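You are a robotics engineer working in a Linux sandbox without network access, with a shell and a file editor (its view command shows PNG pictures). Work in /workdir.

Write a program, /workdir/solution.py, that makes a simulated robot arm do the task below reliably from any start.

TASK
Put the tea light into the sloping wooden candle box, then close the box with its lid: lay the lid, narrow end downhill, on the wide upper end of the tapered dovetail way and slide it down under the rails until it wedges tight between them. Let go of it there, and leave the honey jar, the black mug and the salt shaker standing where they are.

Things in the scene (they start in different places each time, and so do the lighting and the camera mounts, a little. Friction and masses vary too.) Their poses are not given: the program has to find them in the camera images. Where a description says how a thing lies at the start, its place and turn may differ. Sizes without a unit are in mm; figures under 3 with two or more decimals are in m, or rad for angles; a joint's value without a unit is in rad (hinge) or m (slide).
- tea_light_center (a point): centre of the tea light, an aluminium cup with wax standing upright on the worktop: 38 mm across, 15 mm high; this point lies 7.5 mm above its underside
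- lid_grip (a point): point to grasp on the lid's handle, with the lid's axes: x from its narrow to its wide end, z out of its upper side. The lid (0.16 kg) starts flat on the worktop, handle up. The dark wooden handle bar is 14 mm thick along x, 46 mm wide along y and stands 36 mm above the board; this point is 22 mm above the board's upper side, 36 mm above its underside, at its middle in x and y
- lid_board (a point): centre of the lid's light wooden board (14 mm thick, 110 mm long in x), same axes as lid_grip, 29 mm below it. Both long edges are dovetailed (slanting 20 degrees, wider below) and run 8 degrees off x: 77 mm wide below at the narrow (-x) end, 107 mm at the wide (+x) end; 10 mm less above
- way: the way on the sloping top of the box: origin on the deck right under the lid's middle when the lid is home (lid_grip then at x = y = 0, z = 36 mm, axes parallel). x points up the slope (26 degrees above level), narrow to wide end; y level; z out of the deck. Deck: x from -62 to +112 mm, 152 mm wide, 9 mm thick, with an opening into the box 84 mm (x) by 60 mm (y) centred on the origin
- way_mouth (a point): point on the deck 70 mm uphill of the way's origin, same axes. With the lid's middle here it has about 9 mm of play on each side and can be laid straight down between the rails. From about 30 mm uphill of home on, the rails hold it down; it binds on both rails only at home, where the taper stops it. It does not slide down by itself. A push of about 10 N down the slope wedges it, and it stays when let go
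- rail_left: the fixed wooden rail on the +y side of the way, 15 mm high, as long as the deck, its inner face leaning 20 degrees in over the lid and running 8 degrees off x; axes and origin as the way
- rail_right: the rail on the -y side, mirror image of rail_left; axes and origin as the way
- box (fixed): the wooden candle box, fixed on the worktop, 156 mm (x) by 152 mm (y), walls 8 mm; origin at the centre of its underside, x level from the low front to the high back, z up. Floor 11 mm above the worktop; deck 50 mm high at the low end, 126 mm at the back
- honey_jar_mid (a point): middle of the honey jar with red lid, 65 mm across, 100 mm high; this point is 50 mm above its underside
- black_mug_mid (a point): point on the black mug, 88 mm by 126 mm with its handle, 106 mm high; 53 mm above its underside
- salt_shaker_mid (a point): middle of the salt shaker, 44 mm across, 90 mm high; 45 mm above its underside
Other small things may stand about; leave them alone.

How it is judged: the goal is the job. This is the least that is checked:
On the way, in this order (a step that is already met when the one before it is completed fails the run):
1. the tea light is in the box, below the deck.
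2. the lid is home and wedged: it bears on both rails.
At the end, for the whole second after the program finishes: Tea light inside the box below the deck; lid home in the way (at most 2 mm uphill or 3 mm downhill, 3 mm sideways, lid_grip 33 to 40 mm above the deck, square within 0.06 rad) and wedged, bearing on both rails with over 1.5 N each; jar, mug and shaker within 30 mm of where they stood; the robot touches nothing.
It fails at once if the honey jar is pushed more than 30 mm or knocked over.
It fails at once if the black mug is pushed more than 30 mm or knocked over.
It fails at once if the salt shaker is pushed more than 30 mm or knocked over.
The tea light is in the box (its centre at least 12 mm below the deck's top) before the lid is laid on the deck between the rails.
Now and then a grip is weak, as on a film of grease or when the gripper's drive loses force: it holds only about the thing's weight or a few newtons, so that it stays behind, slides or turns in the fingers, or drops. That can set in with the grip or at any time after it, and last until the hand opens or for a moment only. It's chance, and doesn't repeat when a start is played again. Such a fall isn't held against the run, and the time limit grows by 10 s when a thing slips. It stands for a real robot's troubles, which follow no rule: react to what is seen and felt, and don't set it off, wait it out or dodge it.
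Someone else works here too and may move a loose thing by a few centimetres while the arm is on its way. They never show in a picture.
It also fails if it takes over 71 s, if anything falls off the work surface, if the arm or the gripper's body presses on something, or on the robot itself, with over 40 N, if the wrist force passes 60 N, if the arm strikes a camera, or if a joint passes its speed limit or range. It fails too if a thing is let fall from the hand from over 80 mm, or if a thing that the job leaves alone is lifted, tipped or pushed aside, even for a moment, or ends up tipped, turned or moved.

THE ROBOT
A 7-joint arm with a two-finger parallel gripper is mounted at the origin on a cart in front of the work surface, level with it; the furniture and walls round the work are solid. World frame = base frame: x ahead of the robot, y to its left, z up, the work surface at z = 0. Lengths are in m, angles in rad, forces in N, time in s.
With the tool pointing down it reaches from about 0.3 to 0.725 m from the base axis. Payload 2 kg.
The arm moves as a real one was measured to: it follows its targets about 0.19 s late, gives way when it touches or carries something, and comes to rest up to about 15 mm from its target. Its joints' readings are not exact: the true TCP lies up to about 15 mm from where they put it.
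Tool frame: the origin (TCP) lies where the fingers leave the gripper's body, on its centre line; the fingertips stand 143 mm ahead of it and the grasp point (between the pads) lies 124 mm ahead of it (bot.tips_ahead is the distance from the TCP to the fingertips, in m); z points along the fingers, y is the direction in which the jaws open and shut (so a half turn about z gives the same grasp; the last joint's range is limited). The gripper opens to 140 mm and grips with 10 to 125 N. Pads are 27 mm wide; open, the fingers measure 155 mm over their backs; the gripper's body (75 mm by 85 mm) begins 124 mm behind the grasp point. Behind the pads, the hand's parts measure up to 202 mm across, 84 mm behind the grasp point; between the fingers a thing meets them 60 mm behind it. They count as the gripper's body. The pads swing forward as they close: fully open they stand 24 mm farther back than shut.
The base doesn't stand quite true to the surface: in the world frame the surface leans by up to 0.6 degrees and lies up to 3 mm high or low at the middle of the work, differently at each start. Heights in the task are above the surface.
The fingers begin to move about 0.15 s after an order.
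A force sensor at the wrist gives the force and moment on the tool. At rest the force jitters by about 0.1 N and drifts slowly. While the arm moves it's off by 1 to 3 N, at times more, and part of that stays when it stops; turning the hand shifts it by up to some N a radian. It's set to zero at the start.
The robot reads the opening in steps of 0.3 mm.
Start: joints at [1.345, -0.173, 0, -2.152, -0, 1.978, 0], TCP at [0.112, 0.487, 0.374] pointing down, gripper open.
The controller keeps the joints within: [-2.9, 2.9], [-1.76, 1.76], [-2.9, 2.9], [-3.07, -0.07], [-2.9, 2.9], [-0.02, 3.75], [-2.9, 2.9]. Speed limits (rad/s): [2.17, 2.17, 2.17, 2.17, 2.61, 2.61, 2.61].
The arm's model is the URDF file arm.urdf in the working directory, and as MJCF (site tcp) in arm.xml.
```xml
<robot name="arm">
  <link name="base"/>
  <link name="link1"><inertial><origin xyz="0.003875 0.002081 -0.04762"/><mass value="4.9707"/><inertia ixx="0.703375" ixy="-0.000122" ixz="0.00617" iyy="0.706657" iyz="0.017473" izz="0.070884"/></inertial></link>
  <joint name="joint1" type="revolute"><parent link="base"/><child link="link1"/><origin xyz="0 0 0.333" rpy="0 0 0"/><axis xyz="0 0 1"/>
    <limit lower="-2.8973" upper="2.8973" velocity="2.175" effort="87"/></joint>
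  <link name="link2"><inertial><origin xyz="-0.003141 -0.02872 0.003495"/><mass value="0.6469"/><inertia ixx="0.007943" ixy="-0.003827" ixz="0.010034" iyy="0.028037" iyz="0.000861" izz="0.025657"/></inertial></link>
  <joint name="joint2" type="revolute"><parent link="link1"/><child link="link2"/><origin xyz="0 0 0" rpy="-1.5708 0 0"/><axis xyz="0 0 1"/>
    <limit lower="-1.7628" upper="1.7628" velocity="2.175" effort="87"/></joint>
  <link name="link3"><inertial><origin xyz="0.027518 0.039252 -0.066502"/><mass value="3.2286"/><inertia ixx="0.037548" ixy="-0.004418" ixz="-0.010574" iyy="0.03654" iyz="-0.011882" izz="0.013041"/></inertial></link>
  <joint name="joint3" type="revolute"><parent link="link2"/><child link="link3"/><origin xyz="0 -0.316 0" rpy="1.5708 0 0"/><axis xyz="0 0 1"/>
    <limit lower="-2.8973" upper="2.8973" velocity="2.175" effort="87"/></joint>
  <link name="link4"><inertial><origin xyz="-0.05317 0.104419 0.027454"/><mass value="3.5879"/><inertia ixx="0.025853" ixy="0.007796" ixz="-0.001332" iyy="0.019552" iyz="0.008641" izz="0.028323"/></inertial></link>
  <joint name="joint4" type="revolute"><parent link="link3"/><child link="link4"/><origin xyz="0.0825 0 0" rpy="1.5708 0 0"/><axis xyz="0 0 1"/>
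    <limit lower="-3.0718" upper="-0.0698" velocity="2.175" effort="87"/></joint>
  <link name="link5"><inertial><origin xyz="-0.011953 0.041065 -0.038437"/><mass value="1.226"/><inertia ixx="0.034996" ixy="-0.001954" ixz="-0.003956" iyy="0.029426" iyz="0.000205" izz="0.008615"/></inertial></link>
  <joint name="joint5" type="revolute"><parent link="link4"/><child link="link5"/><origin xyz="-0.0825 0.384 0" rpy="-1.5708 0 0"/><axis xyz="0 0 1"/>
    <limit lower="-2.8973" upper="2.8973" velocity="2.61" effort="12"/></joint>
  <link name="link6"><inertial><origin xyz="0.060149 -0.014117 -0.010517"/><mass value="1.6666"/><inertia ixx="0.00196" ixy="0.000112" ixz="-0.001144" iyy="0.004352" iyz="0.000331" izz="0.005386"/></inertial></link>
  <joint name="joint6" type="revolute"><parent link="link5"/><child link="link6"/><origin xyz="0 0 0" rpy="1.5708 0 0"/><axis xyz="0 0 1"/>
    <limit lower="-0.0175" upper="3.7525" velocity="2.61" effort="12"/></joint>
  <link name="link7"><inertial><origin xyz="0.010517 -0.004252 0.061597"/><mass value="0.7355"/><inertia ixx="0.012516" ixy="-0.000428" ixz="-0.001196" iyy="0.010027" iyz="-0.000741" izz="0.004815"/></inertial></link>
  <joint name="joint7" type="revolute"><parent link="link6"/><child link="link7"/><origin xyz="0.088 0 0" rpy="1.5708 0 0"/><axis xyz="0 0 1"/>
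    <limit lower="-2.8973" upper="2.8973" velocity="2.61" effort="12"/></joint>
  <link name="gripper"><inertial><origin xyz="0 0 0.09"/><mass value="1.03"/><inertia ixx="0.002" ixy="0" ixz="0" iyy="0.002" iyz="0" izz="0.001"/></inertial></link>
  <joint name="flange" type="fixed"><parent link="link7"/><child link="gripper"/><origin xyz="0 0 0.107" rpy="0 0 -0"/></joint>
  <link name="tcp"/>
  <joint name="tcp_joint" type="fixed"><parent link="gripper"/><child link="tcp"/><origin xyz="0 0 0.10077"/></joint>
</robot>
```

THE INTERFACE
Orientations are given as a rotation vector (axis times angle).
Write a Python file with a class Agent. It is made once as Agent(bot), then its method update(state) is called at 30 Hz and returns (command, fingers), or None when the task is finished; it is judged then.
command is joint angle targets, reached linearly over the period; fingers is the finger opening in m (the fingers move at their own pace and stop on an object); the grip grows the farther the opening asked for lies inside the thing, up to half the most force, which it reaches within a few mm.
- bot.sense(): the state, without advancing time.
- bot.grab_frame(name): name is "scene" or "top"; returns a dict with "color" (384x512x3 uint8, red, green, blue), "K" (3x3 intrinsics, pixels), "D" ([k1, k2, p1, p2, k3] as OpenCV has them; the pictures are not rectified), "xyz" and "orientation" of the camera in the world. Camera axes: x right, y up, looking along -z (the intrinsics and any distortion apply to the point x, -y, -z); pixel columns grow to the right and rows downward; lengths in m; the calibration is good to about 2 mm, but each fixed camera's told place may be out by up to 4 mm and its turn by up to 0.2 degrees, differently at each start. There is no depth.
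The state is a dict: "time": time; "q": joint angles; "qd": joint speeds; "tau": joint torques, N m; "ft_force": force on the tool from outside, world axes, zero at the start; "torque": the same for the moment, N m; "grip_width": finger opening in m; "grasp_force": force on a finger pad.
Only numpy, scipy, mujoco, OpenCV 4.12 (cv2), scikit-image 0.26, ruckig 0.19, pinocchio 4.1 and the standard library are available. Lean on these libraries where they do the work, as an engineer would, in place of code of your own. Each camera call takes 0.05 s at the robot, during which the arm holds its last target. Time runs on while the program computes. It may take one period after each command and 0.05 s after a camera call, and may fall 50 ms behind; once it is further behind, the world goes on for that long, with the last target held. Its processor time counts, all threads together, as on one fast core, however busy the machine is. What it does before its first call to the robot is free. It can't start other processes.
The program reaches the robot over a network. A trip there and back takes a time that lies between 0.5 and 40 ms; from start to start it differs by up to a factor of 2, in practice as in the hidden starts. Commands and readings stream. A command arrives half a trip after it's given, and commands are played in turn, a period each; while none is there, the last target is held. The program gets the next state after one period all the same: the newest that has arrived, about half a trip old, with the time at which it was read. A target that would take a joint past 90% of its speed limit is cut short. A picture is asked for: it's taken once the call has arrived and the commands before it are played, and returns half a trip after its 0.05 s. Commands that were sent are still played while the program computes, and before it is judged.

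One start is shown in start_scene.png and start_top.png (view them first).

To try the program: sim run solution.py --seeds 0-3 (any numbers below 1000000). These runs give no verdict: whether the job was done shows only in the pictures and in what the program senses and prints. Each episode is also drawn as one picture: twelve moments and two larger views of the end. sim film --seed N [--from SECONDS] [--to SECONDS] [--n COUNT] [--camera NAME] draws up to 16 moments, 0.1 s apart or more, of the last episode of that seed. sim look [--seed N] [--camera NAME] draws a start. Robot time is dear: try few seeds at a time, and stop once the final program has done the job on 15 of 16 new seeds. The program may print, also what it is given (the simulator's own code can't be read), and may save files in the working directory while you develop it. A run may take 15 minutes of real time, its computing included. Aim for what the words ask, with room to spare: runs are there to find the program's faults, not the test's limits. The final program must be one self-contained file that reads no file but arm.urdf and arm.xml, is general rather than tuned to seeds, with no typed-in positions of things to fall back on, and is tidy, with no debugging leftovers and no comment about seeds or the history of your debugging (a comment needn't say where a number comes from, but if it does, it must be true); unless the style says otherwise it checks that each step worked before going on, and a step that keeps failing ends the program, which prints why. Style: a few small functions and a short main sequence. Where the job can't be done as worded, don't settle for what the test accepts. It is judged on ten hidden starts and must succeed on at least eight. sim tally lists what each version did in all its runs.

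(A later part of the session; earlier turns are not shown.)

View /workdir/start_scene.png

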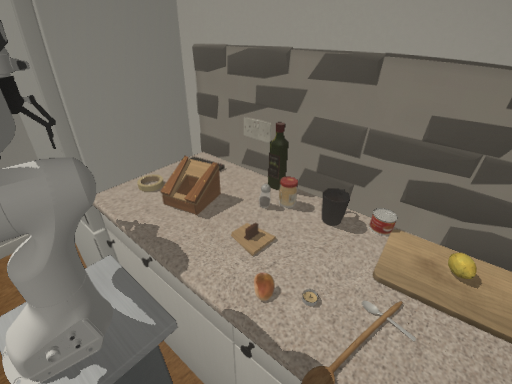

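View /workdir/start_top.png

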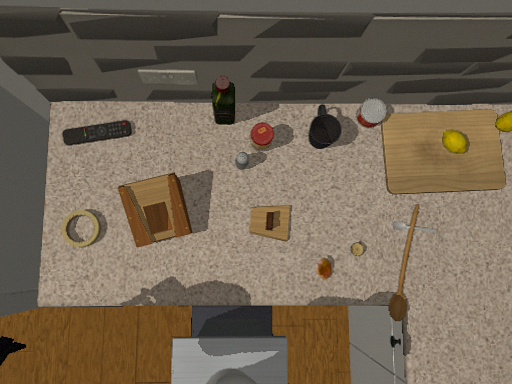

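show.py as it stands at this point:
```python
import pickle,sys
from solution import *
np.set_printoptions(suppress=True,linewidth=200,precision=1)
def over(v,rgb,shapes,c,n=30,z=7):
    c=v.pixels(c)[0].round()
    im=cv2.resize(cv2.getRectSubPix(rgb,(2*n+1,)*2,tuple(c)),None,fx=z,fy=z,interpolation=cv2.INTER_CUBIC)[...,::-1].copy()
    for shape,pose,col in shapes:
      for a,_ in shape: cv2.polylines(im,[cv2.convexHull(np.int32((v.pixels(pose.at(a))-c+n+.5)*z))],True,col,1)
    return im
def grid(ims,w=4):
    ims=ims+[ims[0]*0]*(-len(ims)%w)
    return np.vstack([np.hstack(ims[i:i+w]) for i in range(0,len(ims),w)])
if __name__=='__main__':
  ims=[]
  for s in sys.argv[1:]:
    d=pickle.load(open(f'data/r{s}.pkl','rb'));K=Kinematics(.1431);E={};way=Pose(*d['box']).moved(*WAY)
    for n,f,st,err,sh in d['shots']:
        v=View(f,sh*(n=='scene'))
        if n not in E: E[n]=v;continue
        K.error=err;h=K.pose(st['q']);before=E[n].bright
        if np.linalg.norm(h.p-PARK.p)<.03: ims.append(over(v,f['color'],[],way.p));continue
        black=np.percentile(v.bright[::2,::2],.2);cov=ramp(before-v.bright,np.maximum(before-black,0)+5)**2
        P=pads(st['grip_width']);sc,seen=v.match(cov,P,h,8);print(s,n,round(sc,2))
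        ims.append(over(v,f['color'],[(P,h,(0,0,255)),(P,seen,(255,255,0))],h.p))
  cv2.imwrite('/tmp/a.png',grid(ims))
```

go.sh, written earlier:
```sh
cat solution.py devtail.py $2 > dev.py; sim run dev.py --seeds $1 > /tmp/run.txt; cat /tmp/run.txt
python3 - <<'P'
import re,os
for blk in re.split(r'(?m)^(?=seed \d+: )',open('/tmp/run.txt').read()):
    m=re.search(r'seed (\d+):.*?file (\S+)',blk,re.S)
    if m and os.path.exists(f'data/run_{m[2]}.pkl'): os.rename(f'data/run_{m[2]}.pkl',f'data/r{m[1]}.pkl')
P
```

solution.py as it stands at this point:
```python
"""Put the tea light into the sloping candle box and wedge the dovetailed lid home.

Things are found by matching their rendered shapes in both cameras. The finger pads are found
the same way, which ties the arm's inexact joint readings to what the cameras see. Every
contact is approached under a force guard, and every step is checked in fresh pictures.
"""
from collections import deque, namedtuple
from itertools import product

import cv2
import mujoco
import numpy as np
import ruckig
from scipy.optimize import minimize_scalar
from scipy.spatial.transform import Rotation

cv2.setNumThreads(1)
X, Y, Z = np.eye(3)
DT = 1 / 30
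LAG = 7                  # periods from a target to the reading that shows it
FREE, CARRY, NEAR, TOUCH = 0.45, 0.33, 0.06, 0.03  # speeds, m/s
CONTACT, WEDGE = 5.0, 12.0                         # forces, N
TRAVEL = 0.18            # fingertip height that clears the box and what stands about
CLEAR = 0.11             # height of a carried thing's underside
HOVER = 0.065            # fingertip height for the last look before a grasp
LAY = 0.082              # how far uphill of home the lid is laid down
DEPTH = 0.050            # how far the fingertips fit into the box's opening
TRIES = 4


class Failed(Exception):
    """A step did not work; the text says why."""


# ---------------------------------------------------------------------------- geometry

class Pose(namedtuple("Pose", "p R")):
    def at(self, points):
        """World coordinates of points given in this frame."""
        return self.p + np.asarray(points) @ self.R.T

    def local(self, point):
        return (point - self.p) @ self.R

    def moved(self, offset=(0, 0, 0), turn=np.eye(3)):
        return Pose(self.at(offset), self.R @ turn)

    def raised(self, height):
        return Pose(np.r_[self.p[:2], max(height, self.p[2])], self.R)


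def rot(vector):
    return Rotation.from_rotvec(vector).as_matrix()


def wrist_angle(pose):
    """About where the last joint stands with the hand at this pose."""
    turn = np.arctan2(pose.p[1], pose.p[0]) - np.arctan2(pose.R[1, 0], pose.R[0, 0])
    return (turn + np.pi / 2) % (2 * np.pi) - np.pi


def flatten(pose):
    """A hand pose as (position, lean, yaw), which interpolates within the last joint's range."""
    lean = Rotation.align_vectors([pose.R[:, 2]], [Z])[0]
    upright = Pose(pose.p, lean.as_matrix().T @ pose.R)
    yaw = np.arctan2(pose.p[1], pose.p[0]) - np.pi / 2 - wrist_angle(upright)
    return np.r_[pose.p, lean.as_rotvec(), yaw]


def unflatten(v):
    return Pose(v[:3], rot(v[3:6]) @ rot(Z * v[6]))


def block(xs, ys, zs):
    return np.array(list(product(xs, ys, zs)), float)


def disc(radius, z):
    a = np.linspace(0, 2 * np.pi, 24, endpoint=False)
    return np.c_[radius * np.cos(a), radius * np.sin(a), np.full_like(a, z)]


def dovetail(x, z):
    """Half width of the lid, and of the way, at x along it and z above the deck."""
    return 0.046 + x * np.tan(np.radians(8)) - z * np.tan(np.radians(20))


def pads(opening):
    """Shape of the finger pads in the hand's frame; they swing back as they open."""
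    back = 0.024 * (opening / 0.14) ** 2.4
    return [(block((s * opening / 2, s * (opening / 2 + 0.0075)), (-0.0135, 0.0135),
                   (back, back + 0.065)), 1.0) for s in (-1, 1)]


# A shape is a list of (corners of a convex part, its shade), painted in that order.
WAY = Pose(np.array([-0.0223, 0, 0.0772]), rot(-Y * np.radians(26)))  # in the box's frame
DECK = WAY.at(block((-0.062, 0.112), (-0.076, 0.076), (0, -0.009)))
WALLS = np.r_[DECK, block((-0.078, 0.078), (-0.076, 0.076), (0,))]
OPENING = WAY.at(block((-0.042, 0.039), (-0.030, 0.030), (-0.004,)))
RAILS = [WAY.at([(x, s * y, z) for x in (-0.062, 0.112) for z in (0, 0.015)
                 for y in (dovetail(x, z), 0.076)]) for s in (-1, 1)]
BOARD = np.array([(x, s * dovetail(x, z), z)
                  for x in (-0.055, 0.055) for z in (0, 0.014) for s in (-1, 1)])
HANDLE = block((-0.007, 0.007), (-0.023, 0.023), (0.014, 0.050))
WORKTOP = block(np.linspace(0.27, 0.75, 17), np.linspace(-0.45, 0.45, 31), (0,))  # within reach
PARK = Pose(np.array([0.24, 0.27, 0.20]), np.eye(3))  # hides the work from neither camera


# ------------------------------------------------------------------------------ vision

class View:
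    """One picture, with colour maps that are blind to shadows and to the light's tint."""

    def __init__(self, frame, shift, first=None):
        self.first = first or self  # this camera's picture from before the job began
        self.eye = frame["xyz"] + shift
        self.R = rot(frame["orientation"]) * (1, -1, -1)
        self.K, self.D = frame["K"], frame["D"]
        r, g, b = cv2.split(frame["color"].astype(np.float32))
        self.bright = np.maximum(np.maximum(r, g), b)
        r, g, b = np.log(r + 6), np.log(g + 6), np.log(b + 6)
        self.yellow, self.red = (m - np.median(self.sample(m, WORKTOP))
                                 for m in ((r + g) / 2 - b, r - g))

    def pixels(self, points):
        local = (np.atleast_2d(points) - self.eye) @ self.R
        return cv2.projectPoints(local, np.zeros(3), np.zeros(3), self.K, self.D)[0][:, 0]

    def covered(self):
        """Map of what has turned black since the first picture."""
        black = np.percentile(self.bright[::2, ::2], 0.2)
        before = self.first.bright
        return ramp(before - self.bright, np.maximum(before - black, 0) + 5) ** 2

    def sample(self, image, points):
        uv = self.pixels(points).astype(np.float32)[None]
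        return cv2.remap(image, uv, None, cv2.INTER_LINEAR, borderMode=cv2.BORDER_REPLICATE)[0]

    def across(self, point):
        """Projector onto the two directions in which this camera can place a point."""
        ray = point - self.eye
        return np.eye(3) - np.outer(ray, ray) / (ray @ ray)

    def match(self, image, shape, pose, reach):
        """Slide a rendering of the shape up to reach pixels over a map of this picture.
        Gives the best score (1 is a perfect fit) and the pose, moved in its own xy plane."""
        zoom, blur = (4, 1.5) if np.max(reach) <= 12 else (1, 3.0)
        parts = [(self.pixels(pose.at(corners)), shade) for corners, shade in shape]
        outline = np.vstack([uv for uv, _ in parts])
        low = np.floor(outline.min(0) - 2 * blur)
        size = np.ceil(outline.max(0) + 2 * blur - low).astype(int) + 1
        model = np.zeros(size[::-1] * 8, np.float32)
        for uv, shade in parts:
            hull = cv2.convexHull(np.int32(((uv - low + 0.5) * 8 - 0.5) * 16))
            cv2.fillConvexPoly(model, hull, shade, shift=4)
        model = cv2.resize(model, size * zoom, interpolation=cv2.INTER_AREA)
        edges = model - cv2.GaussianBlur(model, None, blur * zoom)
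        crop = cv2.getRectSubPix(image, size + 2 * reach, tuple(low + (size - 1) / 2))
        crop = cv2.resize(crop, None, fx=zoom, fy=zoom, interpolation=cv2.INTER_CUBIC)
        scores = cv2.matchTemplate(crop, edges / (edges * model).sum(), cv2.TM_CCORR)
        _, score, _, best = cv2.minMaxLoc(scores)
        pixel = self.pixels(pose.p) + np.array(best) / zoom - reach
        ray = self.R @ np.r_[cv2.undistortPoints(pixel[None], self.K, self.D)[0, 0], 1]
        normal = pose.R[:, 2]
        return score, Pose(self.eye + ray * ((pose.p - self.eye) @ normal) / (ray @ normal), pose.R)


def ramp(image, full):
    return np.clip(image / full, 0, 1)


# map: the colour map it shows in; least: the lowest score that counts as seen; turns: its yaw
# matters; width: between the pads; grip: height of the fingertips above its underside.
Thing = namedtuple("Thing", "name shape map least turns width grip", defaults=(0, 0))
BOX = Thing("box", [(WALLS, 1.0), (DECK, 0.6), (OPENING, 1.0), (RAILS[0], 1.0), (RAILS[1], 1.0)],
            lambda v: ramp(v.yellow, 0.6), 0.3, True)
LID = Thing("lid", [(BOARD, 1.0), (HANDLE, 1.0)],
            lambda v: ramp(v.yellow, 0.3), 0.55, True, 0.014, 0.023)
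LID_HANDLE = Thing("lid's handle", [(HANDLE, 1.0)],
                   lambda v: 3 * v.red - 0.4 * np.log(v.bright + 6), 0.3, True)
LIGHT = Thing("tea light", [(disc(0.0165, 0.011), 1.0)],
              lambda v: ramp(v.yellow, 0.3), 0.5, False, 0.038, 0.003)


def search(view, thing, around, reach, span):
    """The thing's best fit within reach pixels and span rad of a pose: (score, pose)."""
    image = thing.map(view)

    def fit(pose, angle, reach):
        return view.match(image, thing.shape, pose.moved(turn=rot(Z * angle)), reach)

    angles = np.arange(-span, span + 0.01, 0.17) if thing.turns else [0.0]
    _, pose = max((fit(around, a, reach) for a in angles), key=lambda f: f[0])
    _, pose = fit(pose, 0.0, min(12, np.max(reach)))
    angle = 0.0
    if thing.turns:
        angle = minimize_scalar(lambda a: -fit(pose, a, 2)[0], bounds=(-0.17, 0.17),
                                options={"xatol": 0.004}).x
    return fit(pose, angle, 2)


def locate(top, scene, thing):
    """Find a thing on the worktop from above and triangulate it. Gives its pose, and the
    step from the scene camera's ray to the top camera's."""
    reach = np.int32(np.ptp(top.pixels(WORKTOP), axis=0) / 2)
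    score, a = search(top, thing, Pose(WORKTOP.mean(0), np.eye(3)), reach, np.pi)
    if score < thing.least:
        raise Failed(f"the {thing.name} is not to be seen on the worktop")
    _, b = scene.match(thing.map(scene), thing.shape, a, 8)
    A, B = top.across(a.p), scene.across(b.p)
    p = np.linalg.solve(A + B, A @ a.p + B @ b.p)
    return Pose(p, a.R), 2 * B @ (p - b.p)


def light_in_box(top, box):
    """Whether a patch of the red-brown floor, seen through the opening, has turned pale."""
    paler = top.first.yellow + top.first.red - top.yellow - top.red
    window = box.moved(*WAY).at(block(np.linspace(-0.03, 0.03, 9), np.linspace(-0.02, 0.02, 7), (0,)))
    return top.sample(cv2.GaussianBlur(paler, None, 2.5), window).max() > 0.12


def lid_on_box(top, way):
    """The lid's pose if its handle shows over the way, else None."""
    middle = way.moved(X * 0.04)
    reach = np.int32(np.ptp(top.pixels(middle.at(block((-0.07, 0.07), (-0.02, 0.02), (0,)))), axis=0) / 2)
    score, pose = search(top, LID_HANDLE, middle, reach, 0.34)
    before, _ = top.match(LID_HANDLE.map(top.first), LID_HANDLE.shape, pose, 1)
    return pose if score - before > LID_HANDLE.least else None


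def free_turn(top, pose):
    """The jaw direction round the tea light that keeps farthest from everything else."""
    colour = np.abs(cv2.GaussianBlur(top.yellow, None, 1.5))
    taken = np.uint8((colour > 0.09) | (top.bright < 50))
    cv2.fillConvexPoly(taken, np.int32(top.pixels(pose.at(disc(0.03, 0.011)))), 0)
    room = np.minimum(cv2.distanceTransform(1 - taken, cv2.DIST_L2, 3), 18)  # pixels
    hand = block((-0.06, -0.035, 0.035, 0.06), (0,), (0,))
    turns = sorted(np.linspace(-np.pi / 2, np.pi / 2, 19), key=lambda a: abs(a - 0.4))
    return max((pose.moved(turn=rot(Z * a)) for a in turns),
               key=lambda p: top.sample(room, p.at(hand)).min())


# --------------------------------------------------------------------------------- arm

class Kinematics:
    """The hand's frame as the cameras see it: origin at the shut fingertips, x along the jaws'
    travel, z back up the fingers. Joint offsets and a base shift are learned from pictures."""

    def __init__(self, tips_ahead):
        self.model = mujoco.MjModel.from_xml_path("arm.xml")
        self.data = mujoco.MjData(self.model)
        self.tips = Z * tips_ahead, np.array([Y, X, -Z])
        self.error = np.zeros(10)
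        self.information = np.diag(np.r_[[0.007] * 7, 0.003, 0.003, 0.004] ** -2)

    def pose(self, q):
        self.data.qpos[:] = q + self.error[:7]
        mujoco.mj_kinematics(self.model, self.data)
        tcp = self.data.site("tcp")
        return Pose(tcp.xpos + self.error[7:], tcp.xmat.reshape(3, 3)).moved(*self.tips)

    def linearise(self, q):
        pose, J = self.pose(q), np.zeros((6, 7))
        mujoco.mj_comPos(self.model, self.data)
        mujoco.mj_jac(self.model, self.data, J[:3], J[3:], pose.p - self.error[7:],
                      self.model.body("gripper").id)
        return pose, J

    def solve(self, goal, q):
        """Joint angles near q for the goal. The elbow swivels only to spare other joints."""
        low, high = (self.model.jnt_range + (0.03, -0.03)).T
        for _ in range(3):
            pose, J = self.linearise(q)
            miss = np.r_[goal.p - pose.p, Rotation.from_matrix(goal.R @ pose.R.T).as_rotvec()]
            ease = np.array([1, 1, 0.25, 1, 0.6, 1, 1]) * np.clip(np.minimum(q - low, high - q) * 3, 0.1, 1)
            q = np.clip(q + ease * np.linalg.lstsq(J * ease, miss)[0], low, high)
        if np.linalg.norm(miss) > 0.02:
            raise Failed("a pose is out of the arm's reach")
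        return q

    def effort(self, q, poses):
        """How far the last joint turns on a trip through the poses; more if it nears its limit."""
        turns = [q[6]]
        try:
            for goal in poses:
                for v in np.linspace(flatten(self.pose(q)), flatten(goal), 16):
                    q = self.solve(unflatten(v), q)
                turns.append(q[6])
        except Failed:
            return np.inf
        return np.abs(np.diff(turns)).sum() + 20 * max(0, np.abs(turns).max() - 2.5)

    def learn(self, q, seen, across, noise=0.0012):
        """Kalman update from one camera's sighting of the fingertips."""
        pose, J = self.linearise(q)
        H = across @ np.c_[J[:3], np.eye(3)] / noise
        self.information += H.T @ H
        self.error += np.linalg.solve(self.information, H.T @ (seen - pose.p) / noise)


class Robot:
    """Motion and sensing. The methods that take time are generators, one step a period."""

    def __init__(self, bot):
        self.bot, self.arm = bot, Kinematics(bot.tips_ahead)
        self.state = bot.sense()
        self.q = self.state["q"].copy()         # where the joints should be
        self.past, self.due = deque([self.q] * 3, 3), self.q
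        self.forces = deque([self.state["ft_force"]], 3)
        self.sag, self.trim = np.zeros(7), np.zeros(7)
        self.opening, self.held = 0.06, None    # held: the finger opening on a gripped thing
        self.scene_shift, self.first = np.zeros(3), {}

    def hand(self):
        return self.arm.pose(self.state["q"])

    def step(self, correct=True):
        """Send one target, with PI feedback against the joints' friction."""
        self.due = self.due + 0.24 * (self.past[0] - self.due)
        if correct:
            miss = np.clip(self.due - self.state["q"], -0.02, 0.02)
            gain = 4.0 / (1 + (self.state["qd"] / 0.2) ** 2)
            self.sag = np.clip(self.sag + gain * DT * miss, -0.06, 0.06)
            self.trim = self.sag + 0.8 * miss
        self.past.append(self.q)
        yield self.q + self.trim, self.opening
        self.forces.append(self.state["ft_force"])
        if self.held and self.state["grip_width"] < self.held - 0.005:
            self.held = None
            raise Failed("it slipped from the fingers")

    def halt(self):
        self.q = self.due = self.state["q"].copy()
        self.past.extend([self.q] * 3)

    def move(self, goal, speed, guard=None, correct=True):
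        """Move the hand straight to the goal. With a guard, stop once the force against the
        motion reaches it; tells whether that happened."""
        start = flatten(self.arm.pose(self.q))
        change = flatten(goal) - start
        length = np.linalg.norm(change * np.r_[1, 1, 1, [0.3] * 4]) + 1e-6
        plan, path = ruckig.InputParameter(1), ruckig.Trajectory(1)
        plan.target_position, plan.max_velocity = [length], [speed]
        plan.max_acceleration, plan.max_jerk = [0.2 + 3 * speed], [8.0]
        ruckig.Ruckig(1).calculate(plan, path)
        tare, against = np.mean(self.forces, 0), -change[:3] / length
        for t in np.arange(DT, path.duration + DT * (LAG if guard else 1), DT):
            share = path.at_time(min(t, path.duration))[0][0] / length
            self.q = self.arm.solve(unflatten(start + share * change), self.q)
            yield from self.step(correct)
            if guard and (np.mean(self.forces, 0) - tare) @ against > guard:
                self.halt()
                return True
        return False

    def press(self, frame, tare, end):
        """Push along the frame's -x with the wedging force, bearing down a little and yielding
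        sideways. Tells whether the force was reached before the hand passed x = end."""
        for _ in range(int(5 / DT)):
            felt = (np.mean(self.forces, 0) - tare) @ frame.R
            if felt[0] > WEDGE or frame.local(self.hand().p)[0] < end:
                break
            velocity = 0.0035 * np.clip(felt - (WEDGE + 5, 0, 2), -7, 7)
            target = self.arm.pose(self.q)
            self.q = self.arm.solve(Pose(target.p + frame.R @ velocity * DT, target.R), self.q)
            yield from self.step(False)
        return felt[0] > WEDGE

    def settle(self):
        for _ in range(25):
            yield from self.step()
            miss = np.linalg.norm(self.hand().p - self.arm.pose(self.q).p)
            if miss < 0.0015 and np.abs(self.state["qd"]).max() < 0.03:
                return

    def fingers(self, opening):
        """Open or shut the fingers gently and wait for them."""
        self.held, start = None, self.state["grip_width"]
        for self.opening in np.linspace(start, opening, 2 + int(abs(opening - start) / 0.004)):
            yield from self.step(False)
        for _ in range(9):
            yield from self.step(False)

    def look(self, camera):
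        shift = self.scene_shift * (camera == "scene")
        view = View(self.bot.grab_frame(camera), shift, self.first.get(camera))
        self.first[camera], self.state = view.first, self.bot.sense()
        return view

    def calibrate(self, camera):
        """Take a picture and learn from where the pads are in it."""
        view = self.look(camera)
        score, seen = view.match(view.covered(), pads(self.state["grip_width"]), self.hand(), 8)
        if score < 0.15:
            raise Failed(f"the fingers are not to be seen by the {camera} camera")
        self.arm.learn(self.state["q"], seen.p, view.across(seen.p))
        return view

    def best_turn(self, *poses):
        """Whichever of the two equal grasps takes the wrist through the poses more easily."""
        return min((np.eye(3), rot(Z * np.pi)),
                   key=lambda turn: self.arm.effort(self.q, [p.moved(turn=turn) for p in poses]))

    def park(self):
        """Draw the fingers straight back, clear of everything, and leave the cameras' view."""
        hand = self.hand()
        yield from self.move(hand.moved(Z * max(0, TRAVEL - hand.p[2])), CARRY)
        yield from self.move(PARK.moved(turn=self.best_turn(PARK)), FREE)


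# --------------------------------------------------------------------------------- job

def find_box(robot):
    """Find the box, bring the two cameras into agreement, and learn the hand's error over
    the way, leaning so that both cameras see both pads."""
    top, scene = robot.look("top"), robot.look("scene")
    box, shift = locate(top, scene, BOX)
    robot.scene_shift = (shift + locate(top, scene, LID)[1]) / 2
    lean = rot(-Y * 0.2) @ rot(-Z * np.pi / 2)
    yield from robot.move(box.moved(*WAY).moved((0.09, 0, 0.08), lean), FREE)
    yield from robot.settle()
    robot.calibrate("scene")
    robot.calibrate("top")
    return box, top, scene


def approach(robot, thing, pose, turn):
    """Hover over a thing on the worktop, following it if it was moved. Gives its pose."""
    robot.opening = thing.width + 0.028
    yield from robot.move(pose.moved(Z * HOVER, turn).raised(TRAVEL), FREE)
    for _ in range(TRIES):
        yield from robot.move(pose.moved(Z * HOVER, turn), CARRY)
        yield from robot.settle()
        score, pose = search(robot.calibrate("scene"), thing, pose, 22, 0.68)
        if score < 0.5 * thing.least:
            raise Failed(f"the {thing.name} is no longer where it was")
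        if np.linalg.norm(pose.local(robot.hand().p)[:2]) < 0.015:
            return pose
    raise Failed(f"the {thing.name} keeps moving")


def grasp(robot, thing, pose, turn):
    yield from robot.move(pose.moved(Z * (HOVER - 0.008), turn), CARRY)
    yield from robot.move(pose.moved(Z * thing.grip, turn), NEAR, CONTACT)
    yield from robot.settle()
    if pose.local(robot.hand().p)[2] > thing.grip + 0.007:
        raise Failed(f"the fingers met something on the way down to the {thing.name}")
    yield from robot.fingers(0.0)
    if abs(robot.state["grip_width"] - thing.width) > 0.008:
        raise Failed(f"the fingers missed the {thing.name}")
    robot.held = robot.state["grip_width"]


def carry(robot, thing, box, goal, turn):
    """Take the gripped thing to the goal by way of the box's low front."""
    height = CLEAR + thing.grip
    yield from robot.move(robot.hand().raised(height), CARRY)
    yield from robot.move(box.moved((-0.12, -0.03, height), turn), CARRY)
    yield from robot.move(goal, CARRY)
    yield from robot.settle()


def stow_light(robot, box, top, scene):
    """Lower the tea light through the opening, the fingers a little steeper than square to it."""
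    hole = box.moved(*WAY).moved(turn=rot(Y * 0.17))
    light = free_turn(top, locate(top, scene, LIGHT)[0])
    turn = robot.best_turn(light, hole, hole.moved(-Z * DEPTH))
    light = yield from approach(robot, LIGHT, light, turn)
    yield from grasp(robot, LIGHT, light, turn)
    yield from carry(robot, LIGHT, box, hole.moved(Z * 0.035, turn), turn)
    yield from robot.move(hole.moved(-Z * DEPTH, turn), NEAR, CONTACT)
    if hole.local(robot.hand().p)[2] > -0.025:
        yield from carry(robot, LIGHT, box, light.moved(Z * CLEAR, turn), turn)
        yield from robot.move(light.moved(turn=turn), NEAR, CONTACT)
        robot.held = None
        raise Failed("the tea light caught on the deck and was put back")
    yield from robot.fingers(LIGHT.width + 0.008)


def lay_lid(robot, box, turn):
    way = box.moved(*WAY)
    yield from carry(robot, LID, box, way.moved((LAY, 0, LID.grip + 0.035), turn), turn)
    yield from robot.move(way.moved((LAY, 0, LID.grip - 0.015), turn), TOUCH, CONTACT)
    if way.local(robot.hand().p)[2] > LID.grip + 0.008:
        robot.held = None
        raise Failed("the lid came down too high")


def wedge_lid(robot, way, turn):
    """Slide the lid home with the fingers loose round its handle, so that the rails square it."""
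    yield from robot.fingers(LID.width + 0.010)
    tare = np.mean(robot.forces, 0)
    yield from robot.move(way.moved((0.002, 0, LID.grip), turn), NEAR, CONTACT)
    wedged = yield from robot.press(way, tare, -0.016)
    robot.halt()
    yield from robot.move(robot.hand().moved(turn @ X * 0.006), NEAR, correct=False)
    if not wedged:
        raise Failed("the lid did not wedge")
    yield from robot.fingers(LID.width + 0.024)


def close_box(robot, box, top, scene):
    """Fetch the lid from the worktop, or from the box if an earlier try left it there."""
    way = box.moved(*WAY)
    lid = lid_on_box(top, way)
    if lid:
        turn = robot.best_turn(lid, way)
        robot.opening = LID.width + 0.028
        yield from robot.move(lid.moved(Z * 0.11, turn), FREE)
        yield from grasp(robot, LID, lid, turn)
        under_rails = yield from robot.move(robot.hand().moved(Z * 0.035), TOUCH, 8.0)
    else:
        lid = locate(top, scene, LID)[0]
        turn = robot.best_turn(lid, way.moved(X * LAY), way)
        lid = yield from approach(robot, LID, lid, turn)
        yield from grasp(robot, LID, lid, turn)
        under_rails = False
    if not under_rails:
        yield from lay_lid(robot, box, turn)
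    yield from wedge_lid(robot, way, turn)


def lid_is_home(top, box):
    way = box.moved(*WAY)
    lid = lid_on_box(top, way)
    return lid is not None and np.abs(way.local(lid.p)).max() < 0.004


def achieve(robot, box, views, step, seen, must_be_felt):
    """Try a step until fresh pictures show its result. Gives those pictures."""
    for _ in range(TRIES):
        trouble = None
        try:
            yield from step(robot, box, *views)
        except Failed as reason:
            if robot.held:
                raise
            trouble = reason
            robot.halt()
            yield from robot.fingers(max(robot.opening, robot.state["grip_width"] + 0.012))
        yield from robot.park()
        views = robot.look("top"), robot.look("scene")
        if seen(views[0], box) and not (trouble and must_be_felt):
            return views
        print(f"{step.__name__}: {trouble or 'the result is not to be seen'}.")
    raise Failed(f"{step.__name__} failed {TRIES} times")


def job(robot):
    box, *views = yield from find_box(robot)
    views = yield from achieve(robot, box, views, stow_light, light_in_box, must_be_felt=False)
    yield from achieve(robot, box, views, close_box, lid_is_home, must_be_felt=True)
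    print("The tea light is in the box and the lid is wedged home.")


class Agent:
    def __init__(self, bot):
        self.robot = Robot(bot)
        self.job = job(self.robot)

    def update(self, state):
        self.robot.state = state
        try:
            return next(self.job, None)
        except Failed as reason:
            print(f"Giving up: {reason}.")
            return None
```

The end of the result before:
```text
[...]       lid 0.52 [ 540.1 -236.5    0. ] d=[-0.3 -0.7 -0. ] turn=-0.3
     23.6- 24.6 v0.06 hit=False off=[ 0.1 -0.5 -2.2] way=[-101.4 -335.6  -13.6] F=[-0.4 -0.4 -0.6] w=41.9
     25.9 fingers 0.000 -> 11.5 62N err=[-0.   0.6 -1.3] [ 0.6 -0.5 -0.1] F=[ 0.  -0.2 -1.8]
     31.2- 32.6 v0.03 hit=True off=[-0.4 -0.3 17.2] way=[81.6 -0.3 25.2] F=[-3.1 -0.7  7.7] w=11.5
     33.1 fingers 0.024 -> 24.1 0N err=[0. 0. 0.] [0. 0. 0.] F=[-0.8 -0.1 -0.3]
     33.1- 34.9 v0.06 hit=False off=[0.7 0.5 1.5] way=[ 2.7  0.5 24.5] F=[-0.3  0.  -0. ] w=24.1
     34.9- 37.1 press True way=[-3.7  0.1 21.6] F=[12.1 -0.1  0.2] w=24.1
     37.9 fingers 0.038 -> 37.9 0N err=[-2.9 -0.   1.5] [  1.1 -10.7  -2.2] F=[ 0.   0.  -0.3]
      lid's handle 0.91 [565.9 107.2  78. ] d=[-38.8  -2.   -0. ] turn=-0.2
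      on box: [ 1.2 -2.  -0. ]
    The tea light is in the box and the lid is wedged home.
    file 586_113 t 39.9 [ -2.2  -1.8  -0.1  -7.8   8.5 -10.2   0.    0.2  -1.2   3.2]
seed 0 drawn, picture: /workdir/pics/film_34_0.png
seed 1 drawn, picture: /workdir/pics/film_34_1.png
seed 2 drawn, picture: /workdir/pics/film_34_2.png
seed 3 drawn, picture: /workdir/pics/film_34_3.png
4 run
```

```bash
cd /workdir; cat > ends.py <<'E'
from show import *
ims=[]
for s in sys.argv[1:]:
    d=pickle.load(open(f'data/r{s}.pkl','rb'));way=Pose(*d['box']).moved(*WAY);K=Kinematics(.1431)
    tops=[(f,st) for n,f,st,e,sh in d['shots'] if n=='top']
    f=tops[2][0];ims.append(over(View(f,0),f['color'],[],way.p,30,7))
    for n,f,st,e,sh in d['shots'][-2:]:
        ims.append(over(View(f,sh*(n=='scene')),f['color'],[(LID.shape,way,(255,255,0))],way.p,30,7))
    n,f,st,e,sh=d['shots'][-2];v=View(f,0)
    ims.append(over(v,np.dstack([np.clip(v.red*500,0,255).astype(np.uint8)]*3),[(LID.shape,way,(255,255,0))],way.p,30,7))
cv2.imwrite('/tmp/a.png',grid(ims))
E
python3 ends.py 0 1 2 3
```

View /tmp/a.png

View /workdir/pics/film_34_2.png

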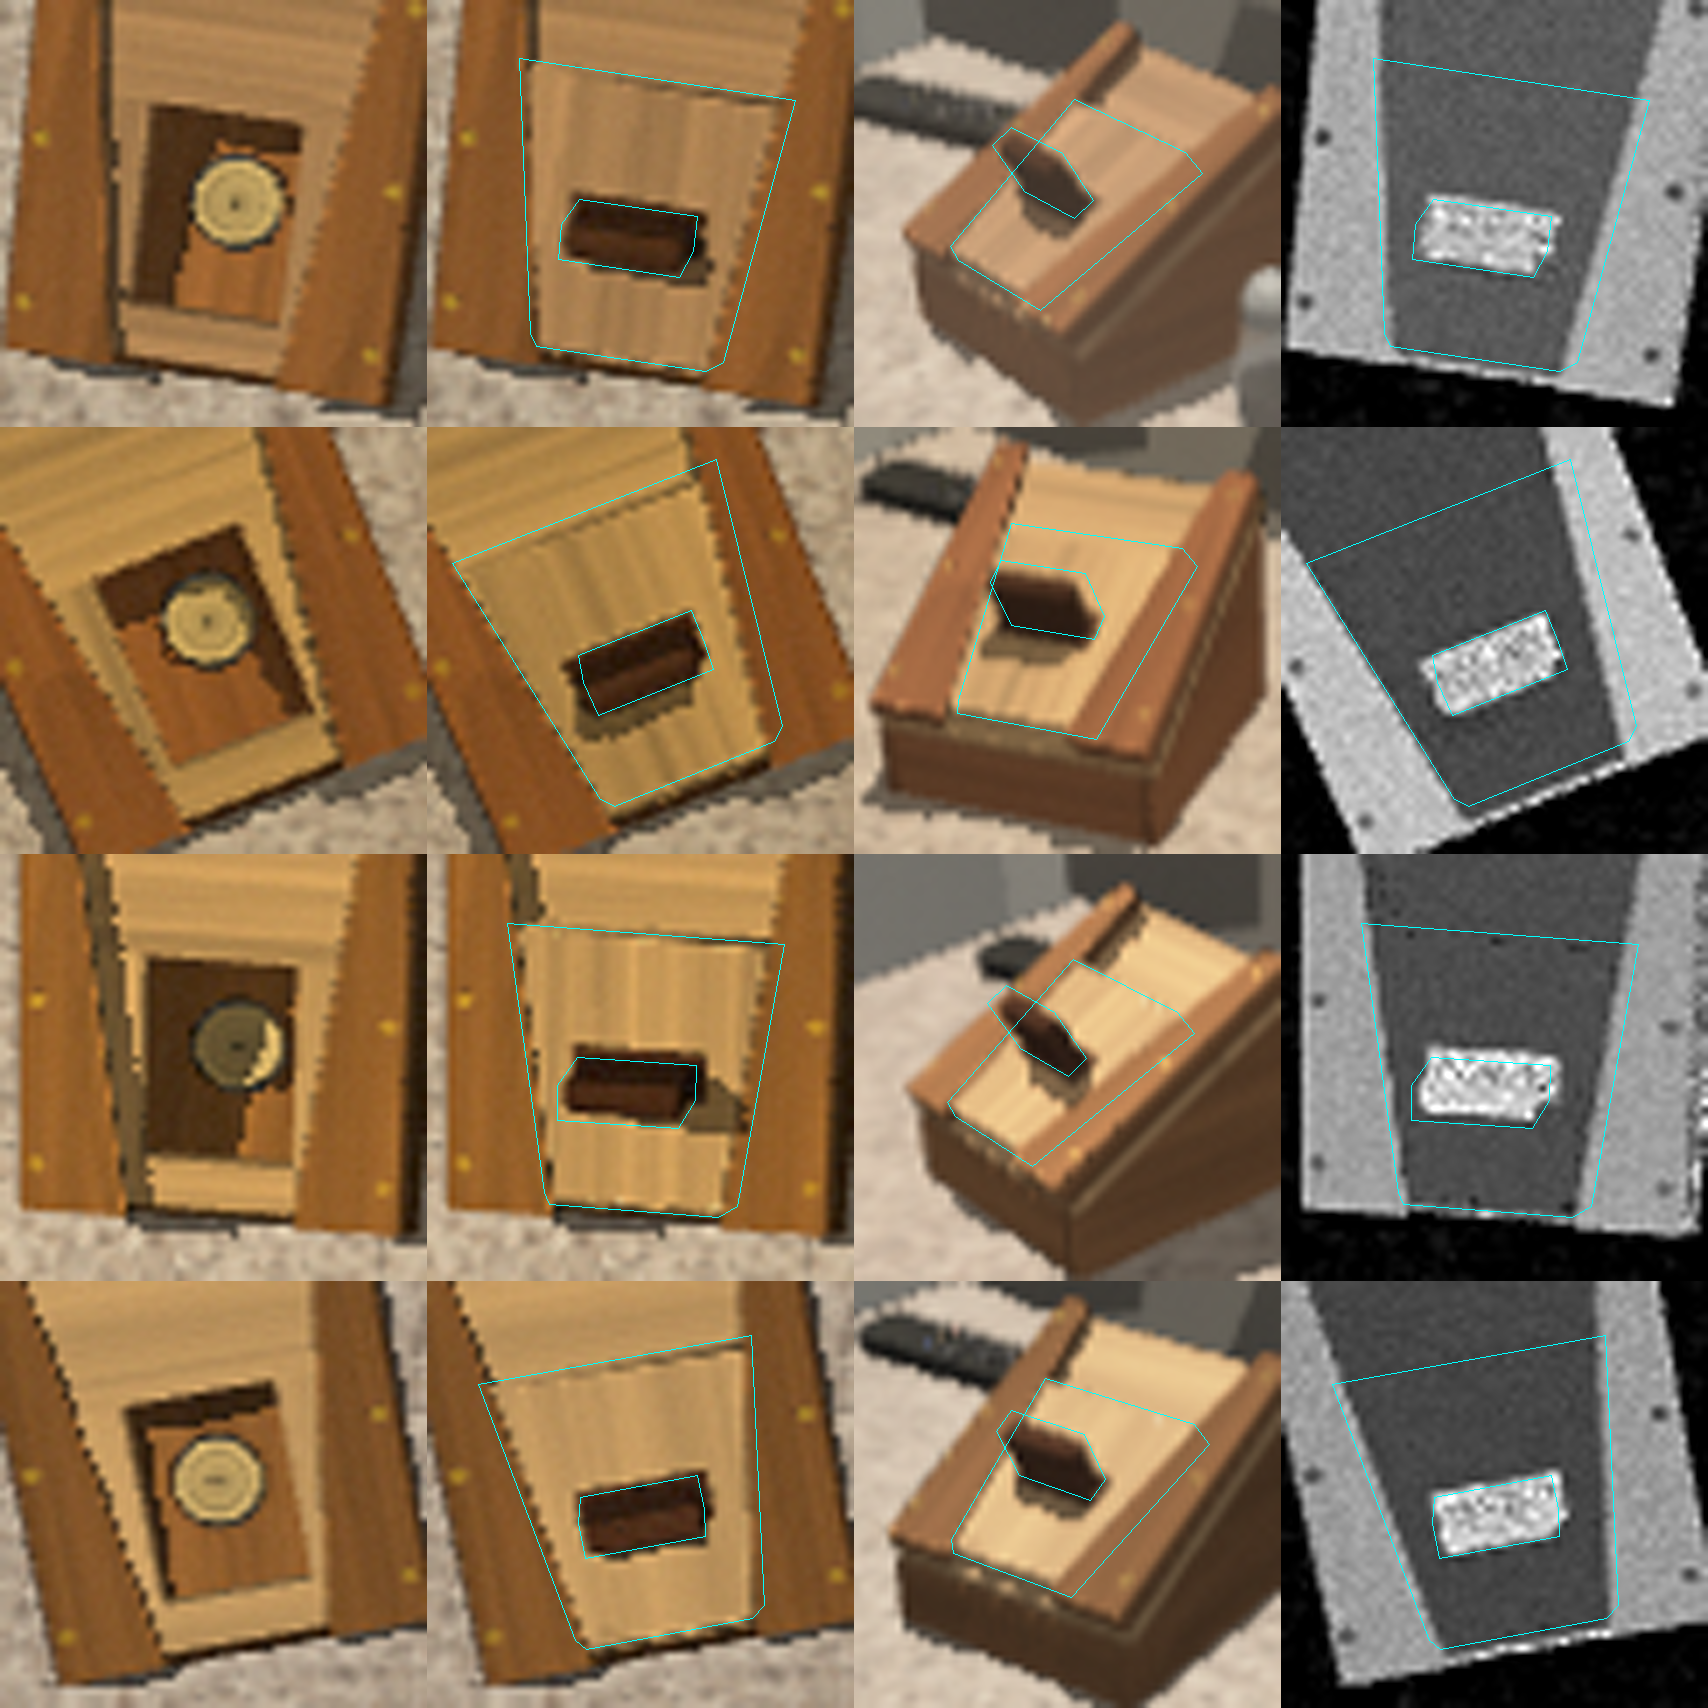

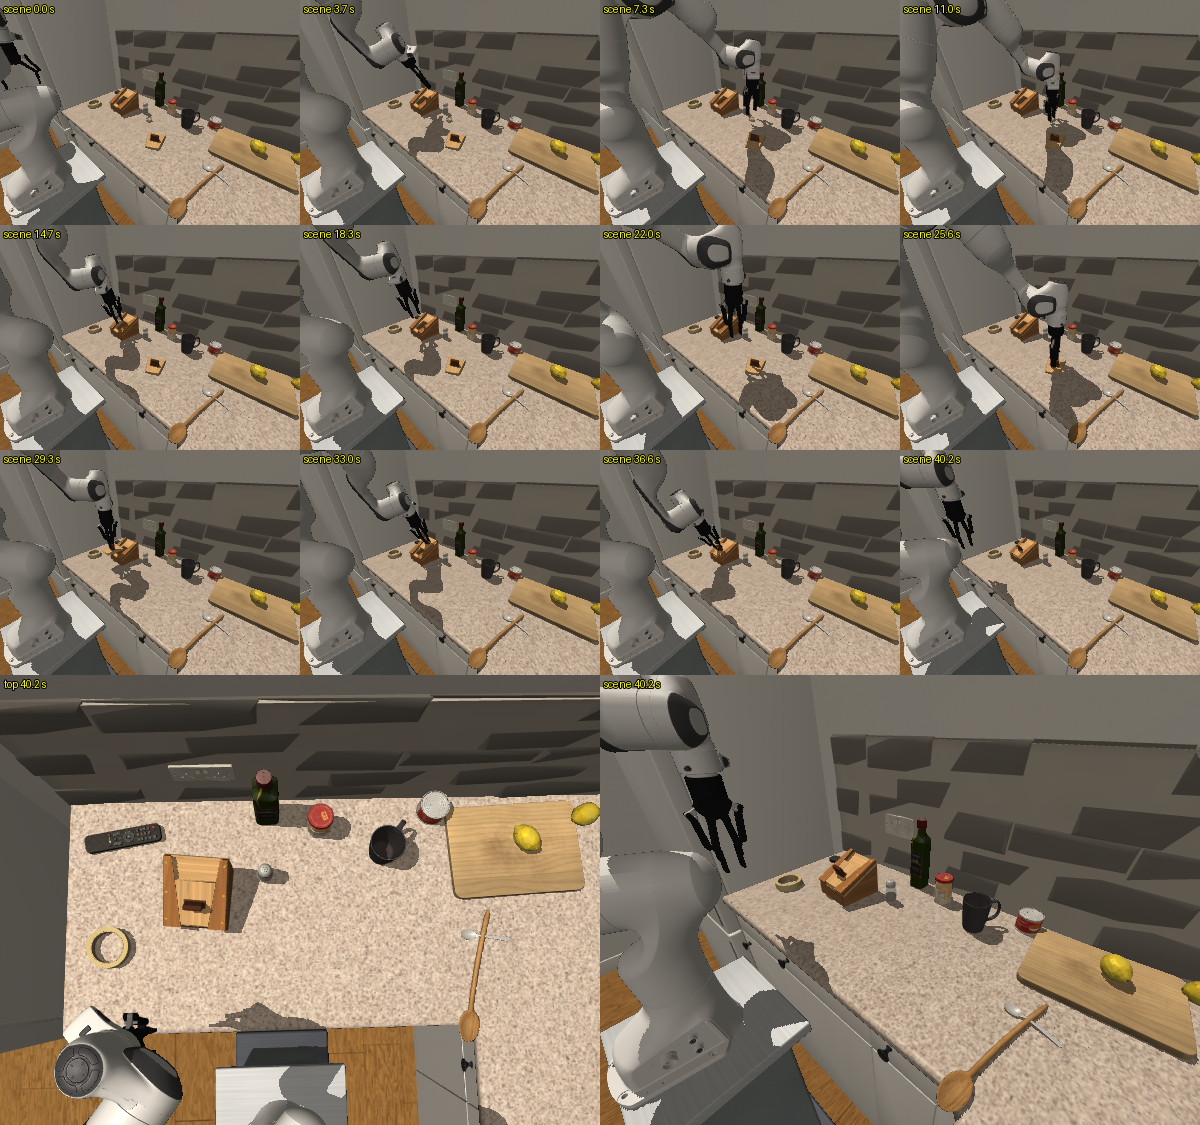

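```bash
cd /workdir; python3 - <<'E'
s=open('solution.py').read()
s=s.replace('''    return Pose(p, a.R), 2 * B @ (p - b.p)''','''    half_gap = B @ (p - b.p)
    return Pose(p + half_gap, a.R), 2 * half_gap''')
s=s.replace('''Gives its pose, and the
    step from the scene camera's ray to the top camera's."""''','''Gives its pose, on the top
    camera's ray, and the step to there from the scene camera's ray."""''')
open('solution.py','w').write(s)
E
cat > brief.sh <<'E'
grep -v -E "hit=False|learn \[|drawn|printed:|^ +(box|lid|tea light) 0\.[5-9]|fingers 0.0[1-9]" /tmp/run.txt | sed 's/(forces smoothed.*limit)//' | cut -c1-230
E
bash go.sh 6-13 >/dev/null; bash brief.sh; grep learn /tmp/run.txt | tr -d '\n' | sed 's/ *learn//g'
```

```text
seed 6: ran (37.65 s, 0.39 s of it while the program computed)
  peaks : {'wrist_N': 13.49, 'joint_speed': 0.61}
      9.7 fingers 0.000 -> 33.1 63N err=[ 0.1  0.2 -1.4] [-0.7 -1.6  0.2] F=[-0.6 -1.   1.8]
      lid's handle 0.30 [589.9 173.5 101.9] d=[-2.4 -8.6 -0. ] turn=1.4
      on box: None
     23.9 fingers 0.000 -> 11.5 62N err=[-0.2  0.5 -1.3] [ 3.1 -1.8 -0.4] F=[-0.7 -0.7  0.7]
     27.7- 29.1 v0.03 hit=True off=[ 1.6 -0.  13.9] way=[80.4  0.  21.9] F=[-14.7  -6.1  58.2] w=11.5
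     31.3- 33.4 press True way=[-4.8  1.8 22.2] F=[12.  -0.2  0.2] w=24.1
      lid's handle 0.45 [557.6 179.   86.3] d=[-37.9  -1.1  -0. ] turn=-0.0
      on box: [ 2.1 -1.1 -0. ]
    The tea light is in the box and the lid is wedged home.
    file 578_181 t 36.2 [ -0.4  -4.2   1.6  -8.4   7.  -14.7  -0.    0.9  -0.3   4.9]
seed 7: ran (41.22 s, 0.36 s of it while the program computed)
  peaks : {'wrist_N': 12.5, 'joint_speed': 0.61}
      tea light 0.39 [ 465.5 -137.8   -2.3] d=[0. 0. 0.] turn=0.0
     10.0 fingers 0.000 -> 33.4 61N err=[-0.1  0.2 -1.3] [ 0.6  0.1 -0.1] F=[-0.3 -0.3 -0.3]
      lid's handle 0.44 [576.  102.   95.3] d=[-1.9 -8.6 -0. ] turn=1.0
      on box: None
     24.6 fingers 0.000 -> 11.8 63N err=[-0.7  0.5 -1.2] [ 0.8  0.9 -0.7] F=[-0.5 -0.5 -1.8]
     31.2- 32.8 v0.03 hit=True off=[ 1.6  0.5 13.3] way=[83.6  0.5 21.3] F=[-1.9 -0.6  4.1] w=11.8
     35.0- 37.0 press True way=[-5.1 -0.5 21.6] F=[12.1 -0.  -0.9] w=24.1
      lid's handle 0.93 [542.6 109.3  78.9] d=[-39.3  -2.1   0. ] turn=2.1
      on box: [ 0.7 -2.1  0. ]
    The tea light is in the box and the lid is wedged home.
    file 564_111 t 39.7 [ -1.9   1.2  -0.6  -5.3   4.9 -11.5  -0.    0.9   1.3   1.3]
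seed 8: ran (47.06 s, 0.38 s of it while the program computed)
  peaks : {'wrist_N': 14.86, 'joint_speed': 0.58}; upsets: ['tea_light was moved 16 mm at 5.2 s']
      tea light 0.18 [ 389.7 -379.3    5.3] d=[14.1  9.7  0. ] turn=0.0
    stow_light: the tea light is no longer where it was.
      tea light 0.41 [ 387.3 -380.3    5.7] d=[-0.3  0.6  0. ] turn=0.0
     18.6 fingers 0.000 -> 32.1 62N err=[ 0.8  0.4 -1.2] [-0.  -1.3 -0.1] F=[-0.1  0.9 -0.3]
      lid's handle 0.44 [498.1 213.7 101.5] d=[4.8 1.2 0. ] turn=22.9
      on box: None
      lid 0.48 [ 414.5 -138.3    4. ] d=[ 0.  0. -0.] turn=0.1
     33.3 fingers 0.000 -> 11.5 62N err=[-0.2  0.  -1.4] [ 1.1 -1.1  0.2] F=[ 1.   1.  -1.3]
     37.3- 38.7 v0.03 hit=True off=[ 0.6 -0.3 14.2] way=[81.4  0.3 22.2] F=[-4.3 -3.4 19.9] w=11.5
     40.9- 43.0 press True way=[-6.1 -0.5 21.6] F=[12.6 -0.3 -1.9] w=24.1
      lid's handle 1.29 [460.7 199.9  82.1] d=[-39.4  -1.7   0. ] turn=-0.5
      on box: [ 0.6 -1.7  0. ]
    The tea light is in the box and the lid is wedged home.
    file 481_208 t 45.6 [ -1.   -2.8   2.2 -10.6   5.9 -12.7   0.    0.1  -0.3   5.8]
seed 9: ran (42.1 s, 0.35 s of it while the program computed)
  peaks : {'wrist_N': 17.79, 'joint_speed': 0.56}; upsets: ['tea_light was moved 22 mm at 5.0 s']
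      8.6-  9.8 v0.06 hit=True off=[0.2 0.1 1.2] way=[-254.8 -376.4   38.5] F=[12.6  8.3 39.4] w=66.0
     10.8 fingers 0.000 -> 33.4 62N err=[-0.7  0.7  0.4] [1.5 2.4 0.9] F=[-1.3 -0.5  3.4]
      lid's handle 0.35 [564.7 137.3  95.2] d=[-2.  -7.2  0. ] turn=-1.5
      on box: None
     25.4 fingers 0.000 -> 11.8 63N err=[-0.3  0.3 -1.3] [ 0.4 -0.1  0.4] F=[-0.9  0.1 -1.6]
     31.9- 33.4 v0.03 hit=True off=[-0.3  0.7 12.9] way=[81.7  0.7 20.9] F=[-2.3 -0.1  3.8] w=11.8
     35.6- 37.9 press True way=[-4.   0.5 21.6] F=[12.1 -0.6  0.2] w=24.1
      lid's handle 0.92 [531.8 133.8  79.3] d=[-38.3  -1.4   0. ] turn=0.4
      on box: [ 1.7 -1.4  0. ]
    The tea light is in the box and the lid is wedged home.
    file 551_141 t 40.6 [-3.8  1.2 -1.1 -5.1  7.  -6.1 -0.   2.   3.6  3.1]
seed 10: ran (38.98 s, 0.35 s of it while the program computed)
  peaks : {'wrist_N': 12.74, 'joint_speed': 0.71}
      tea light 0.38 [ 424.5 -204.3    4.3] d=[-0.3 -0.6  0. ] turn=0.0
      9.8 fingers 0.000 -> 33.4 61N err=[ 0.1  0.5 -1.3] [ 0.6 -0.5  0.6] F=[-0.  -0.  -0.5]
      lid's handle 0.27 [523.4 128.   79.1] d=[-53.1  -7.5  -0. ] turn=-0.3
      on box: None
      lid 0.48 [ 548.9 -200.5    3.9] d=[ 2.7  0.2 -0. ] turn=0.8
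     25.1 fingers 0.000 -> 11.5 63N err=[-2.8 -0.3  0. ] [0.  3.8 0.4] F=[ 0.4 -0.5  0.6]
     29.3- 30.7 v0.03 hit=True off=[ 0.9  0.2 12.6] way=[81.1 -0.2 20.6] F=[-6.4 -3.8 20.6] w=11.5
     32.9- 34.8 press True way=[-5.9  1.4 22.5] F=[12.3  0.7 -5.1] w=24.1
      lid's handle 0.56 [537.3 133.3  85.6] d=[-38.1  -1.1   0. ] turn=1.2
      on box: [ 1.9 -1.1  0. ]
    The tea light is in the box and the lid is wedged home.
    file 558_133 t 37.5 [ -1.2  -0.4   1.2  -4.8   4.8 -13.9  -0.   -0.7   2.2   4.5]
seed 11: ran (40.6 s, 0.37 s of it while the program computed)
  peaks : {'wrist_N': 12.66, 'joint_speed': 0.68}
     10.2 fingers 0.000 -> 32.9 63N err=[-0.1  0.8 -1.2] [1.1 0.2 0.3] F=[-0.4  0.2  0.2]
      lid's handle 0.37 [558.  114.7  68.7] d=[-55.6  -7.6   0. ] turn=2.1
      on box: None
     25.4 fingers 0.000 -> 11.5 63N err=[-0.2  0.3 -1.4] [ 0.2 -0.5 -0. ] F=[-0.3  0.1 -1.5]
     30.7- 32.2 v0.03 hit=True off=[-0.6  0.4 13.7] way=[81.4  0.4 21.7] F=[-1.8 -0.3  1.4] w=11.8
     34.4- 36.3 press True way=[-5.9 -0.3 21.9] F=[12.  -0.2 -2.7] w=24.1
      lid's handle 0.76 [573.9 118.7  76.2] d=[-38.6  -1.6   0. ] turn=0.3
      on box: [ 1.4 -1.6  0. ]
    The tea light is in the box and the lid is wedged home.
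    file 595_117 t 39.1 [  0.1  -1.2   1.8  -9.8   5.  -13.9   0.   -4.   -0.2   3.5]
seed 12: ran (38.75 s, 0.29 s of it while the program computed)
  peaks : {'wrist_N': 12.59, 'joint_speed': 0.72}
      9.8 fingers 0.000 -> 33.4 62N err=[-0.   0.3 -1.4] [ 0.4  0.2 -0.2] F=[-0.   0.2 -0.1]
      lid's handle 0.34 [561.  190.9  93.5] d=[-1.8 -3.5  0. ] turn=0.7
      on box: None
     24.4 fingers 0.000 -> 11.5 62N err=[ 0.4  0.9 -1. ] [ 1.5 -0.9 -0.2] F=[-0.1  0.4 -1.6]
     29.1- 30.5 v0.03 hit=True off=[ 0.8  0.2 14.8] way=[81.2 -0.2 22.8] F=[-7.7 -2.3 18.1] w=11.5
     32.7- 34.7 press True way=[-6.8  0.6 21.7] F=[12.1 -0.5 -0. ] w=24.1
      lid's handle 0.79 [527.4 194.8  77. ] d=[-39.5  -1.3  -0. ] turn=0.0
      on box: [ 0.5 -1.3 -0. ]
    The tea light is in the box and the lid is wedged home.
    file 549_195 t 37.3 [ -0.2   2.5   1.5  -4.8   2.8 -12.9  -0.    0.1   2.6   0.5]
seed 13: ran (40.36 s, 0.34 s of it while the program computed)
  peaks : {'wrist_N': 12.23, 'joint_speed': 0.68}; upsets: ['tea_light was moved 32 mm at 2.2 s']
      tea light 0.48 [442.  -45.1   0.6] d=[-22.8 -22.1  -0. ] turn=0.0
      tea light 0.43 [442.  -45.1   0.6] d=[0. 0. 0.] turn=0.0
     11.4 fingers 0.000 -> 33.1 62N err=[-1.   0.6 -0.8] [ 1.5  1.3 -2.6] F=[0.9 0.3 0.1]
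      lid's handle 0.31 [535.3 115.   74.1] d=[-53.6  -8.2  -0. ] turn=-1.9
      on box: None
     25.6 fingers 0.000 -> 11.8 63N err=[ 0.1  0.4 -1.4] [ 0.4 -1.1  0.1] F=[ 0.7 -0.1 -1.5]
     30.5- 32.0 v0.03 hit=True off=[ 0.3 -0.4 11.4] way=[81.7  0.4 19.4] F=[-1.8 -0.2  3.3] w=11.8
     34.2- 36.2 press True way=[-5.2 -0.1 21.9] F=[12.3 -0.2 -1. ] w=24.1
      lid's handle 0.56 [549.7 121.7  81.1] d=[-37.6  -1.5  -0. ] turn=-0.9
      on box: [ 2.4 -1.5 -0. ]
    The tea light is in the box and the lid is wedged home.
    file 570_123 t 38.9 [ -2.2   0.7  -0.2  -5.3   5.8 -13.5  -0.    0.4   2.1   3.6]
8 run
 [-0.9 -0.6 -2.4] [-2.2 -4.9 -1.3] [1.2 9.1 4.1] [-0.  0. -0.] [-0.7 -2.5 -5.8] [-1.2 -0.6 -0.3] [-3.   5.   1.3] [0.7 0.4 0.8] [-3.  -0.2 -4.6] [-2.5 -5.3 -1.2] [2.4 7.4 3.8] [-1.1  1.9 -0.4] [1.  0.9 1.6] [-0.8 -0.6 -2.3] [ 0.7 -0.6  0. ] [-1.9  6.1  1.2] [-0.3  1.2  0.3] [-0.4  0.6 -0. ] [-1.1  0.2 -1.6] [-3.1 -3.  -0.9] [-2.4  6.6  2.3] [-1.6  1.6 -0.8] [-5.2  1.3 -6.5] [-4.6 -6.9 -1.7] [0.  5.4 1.8] [-1.5  1.9 -0.1] [-2.6 -0.9 -5.6] [ 0.1 -1.2 -0.2] [-4.3  4.6  0.1] [-0.5  1.5  0.5] [-1.3 -1.  -3.9] [-1.2 -3.1 -0.6] [-3.2  4.3  1.6] [-0.4  1.6  1.3] [-0.5  1.8  0. ]
```

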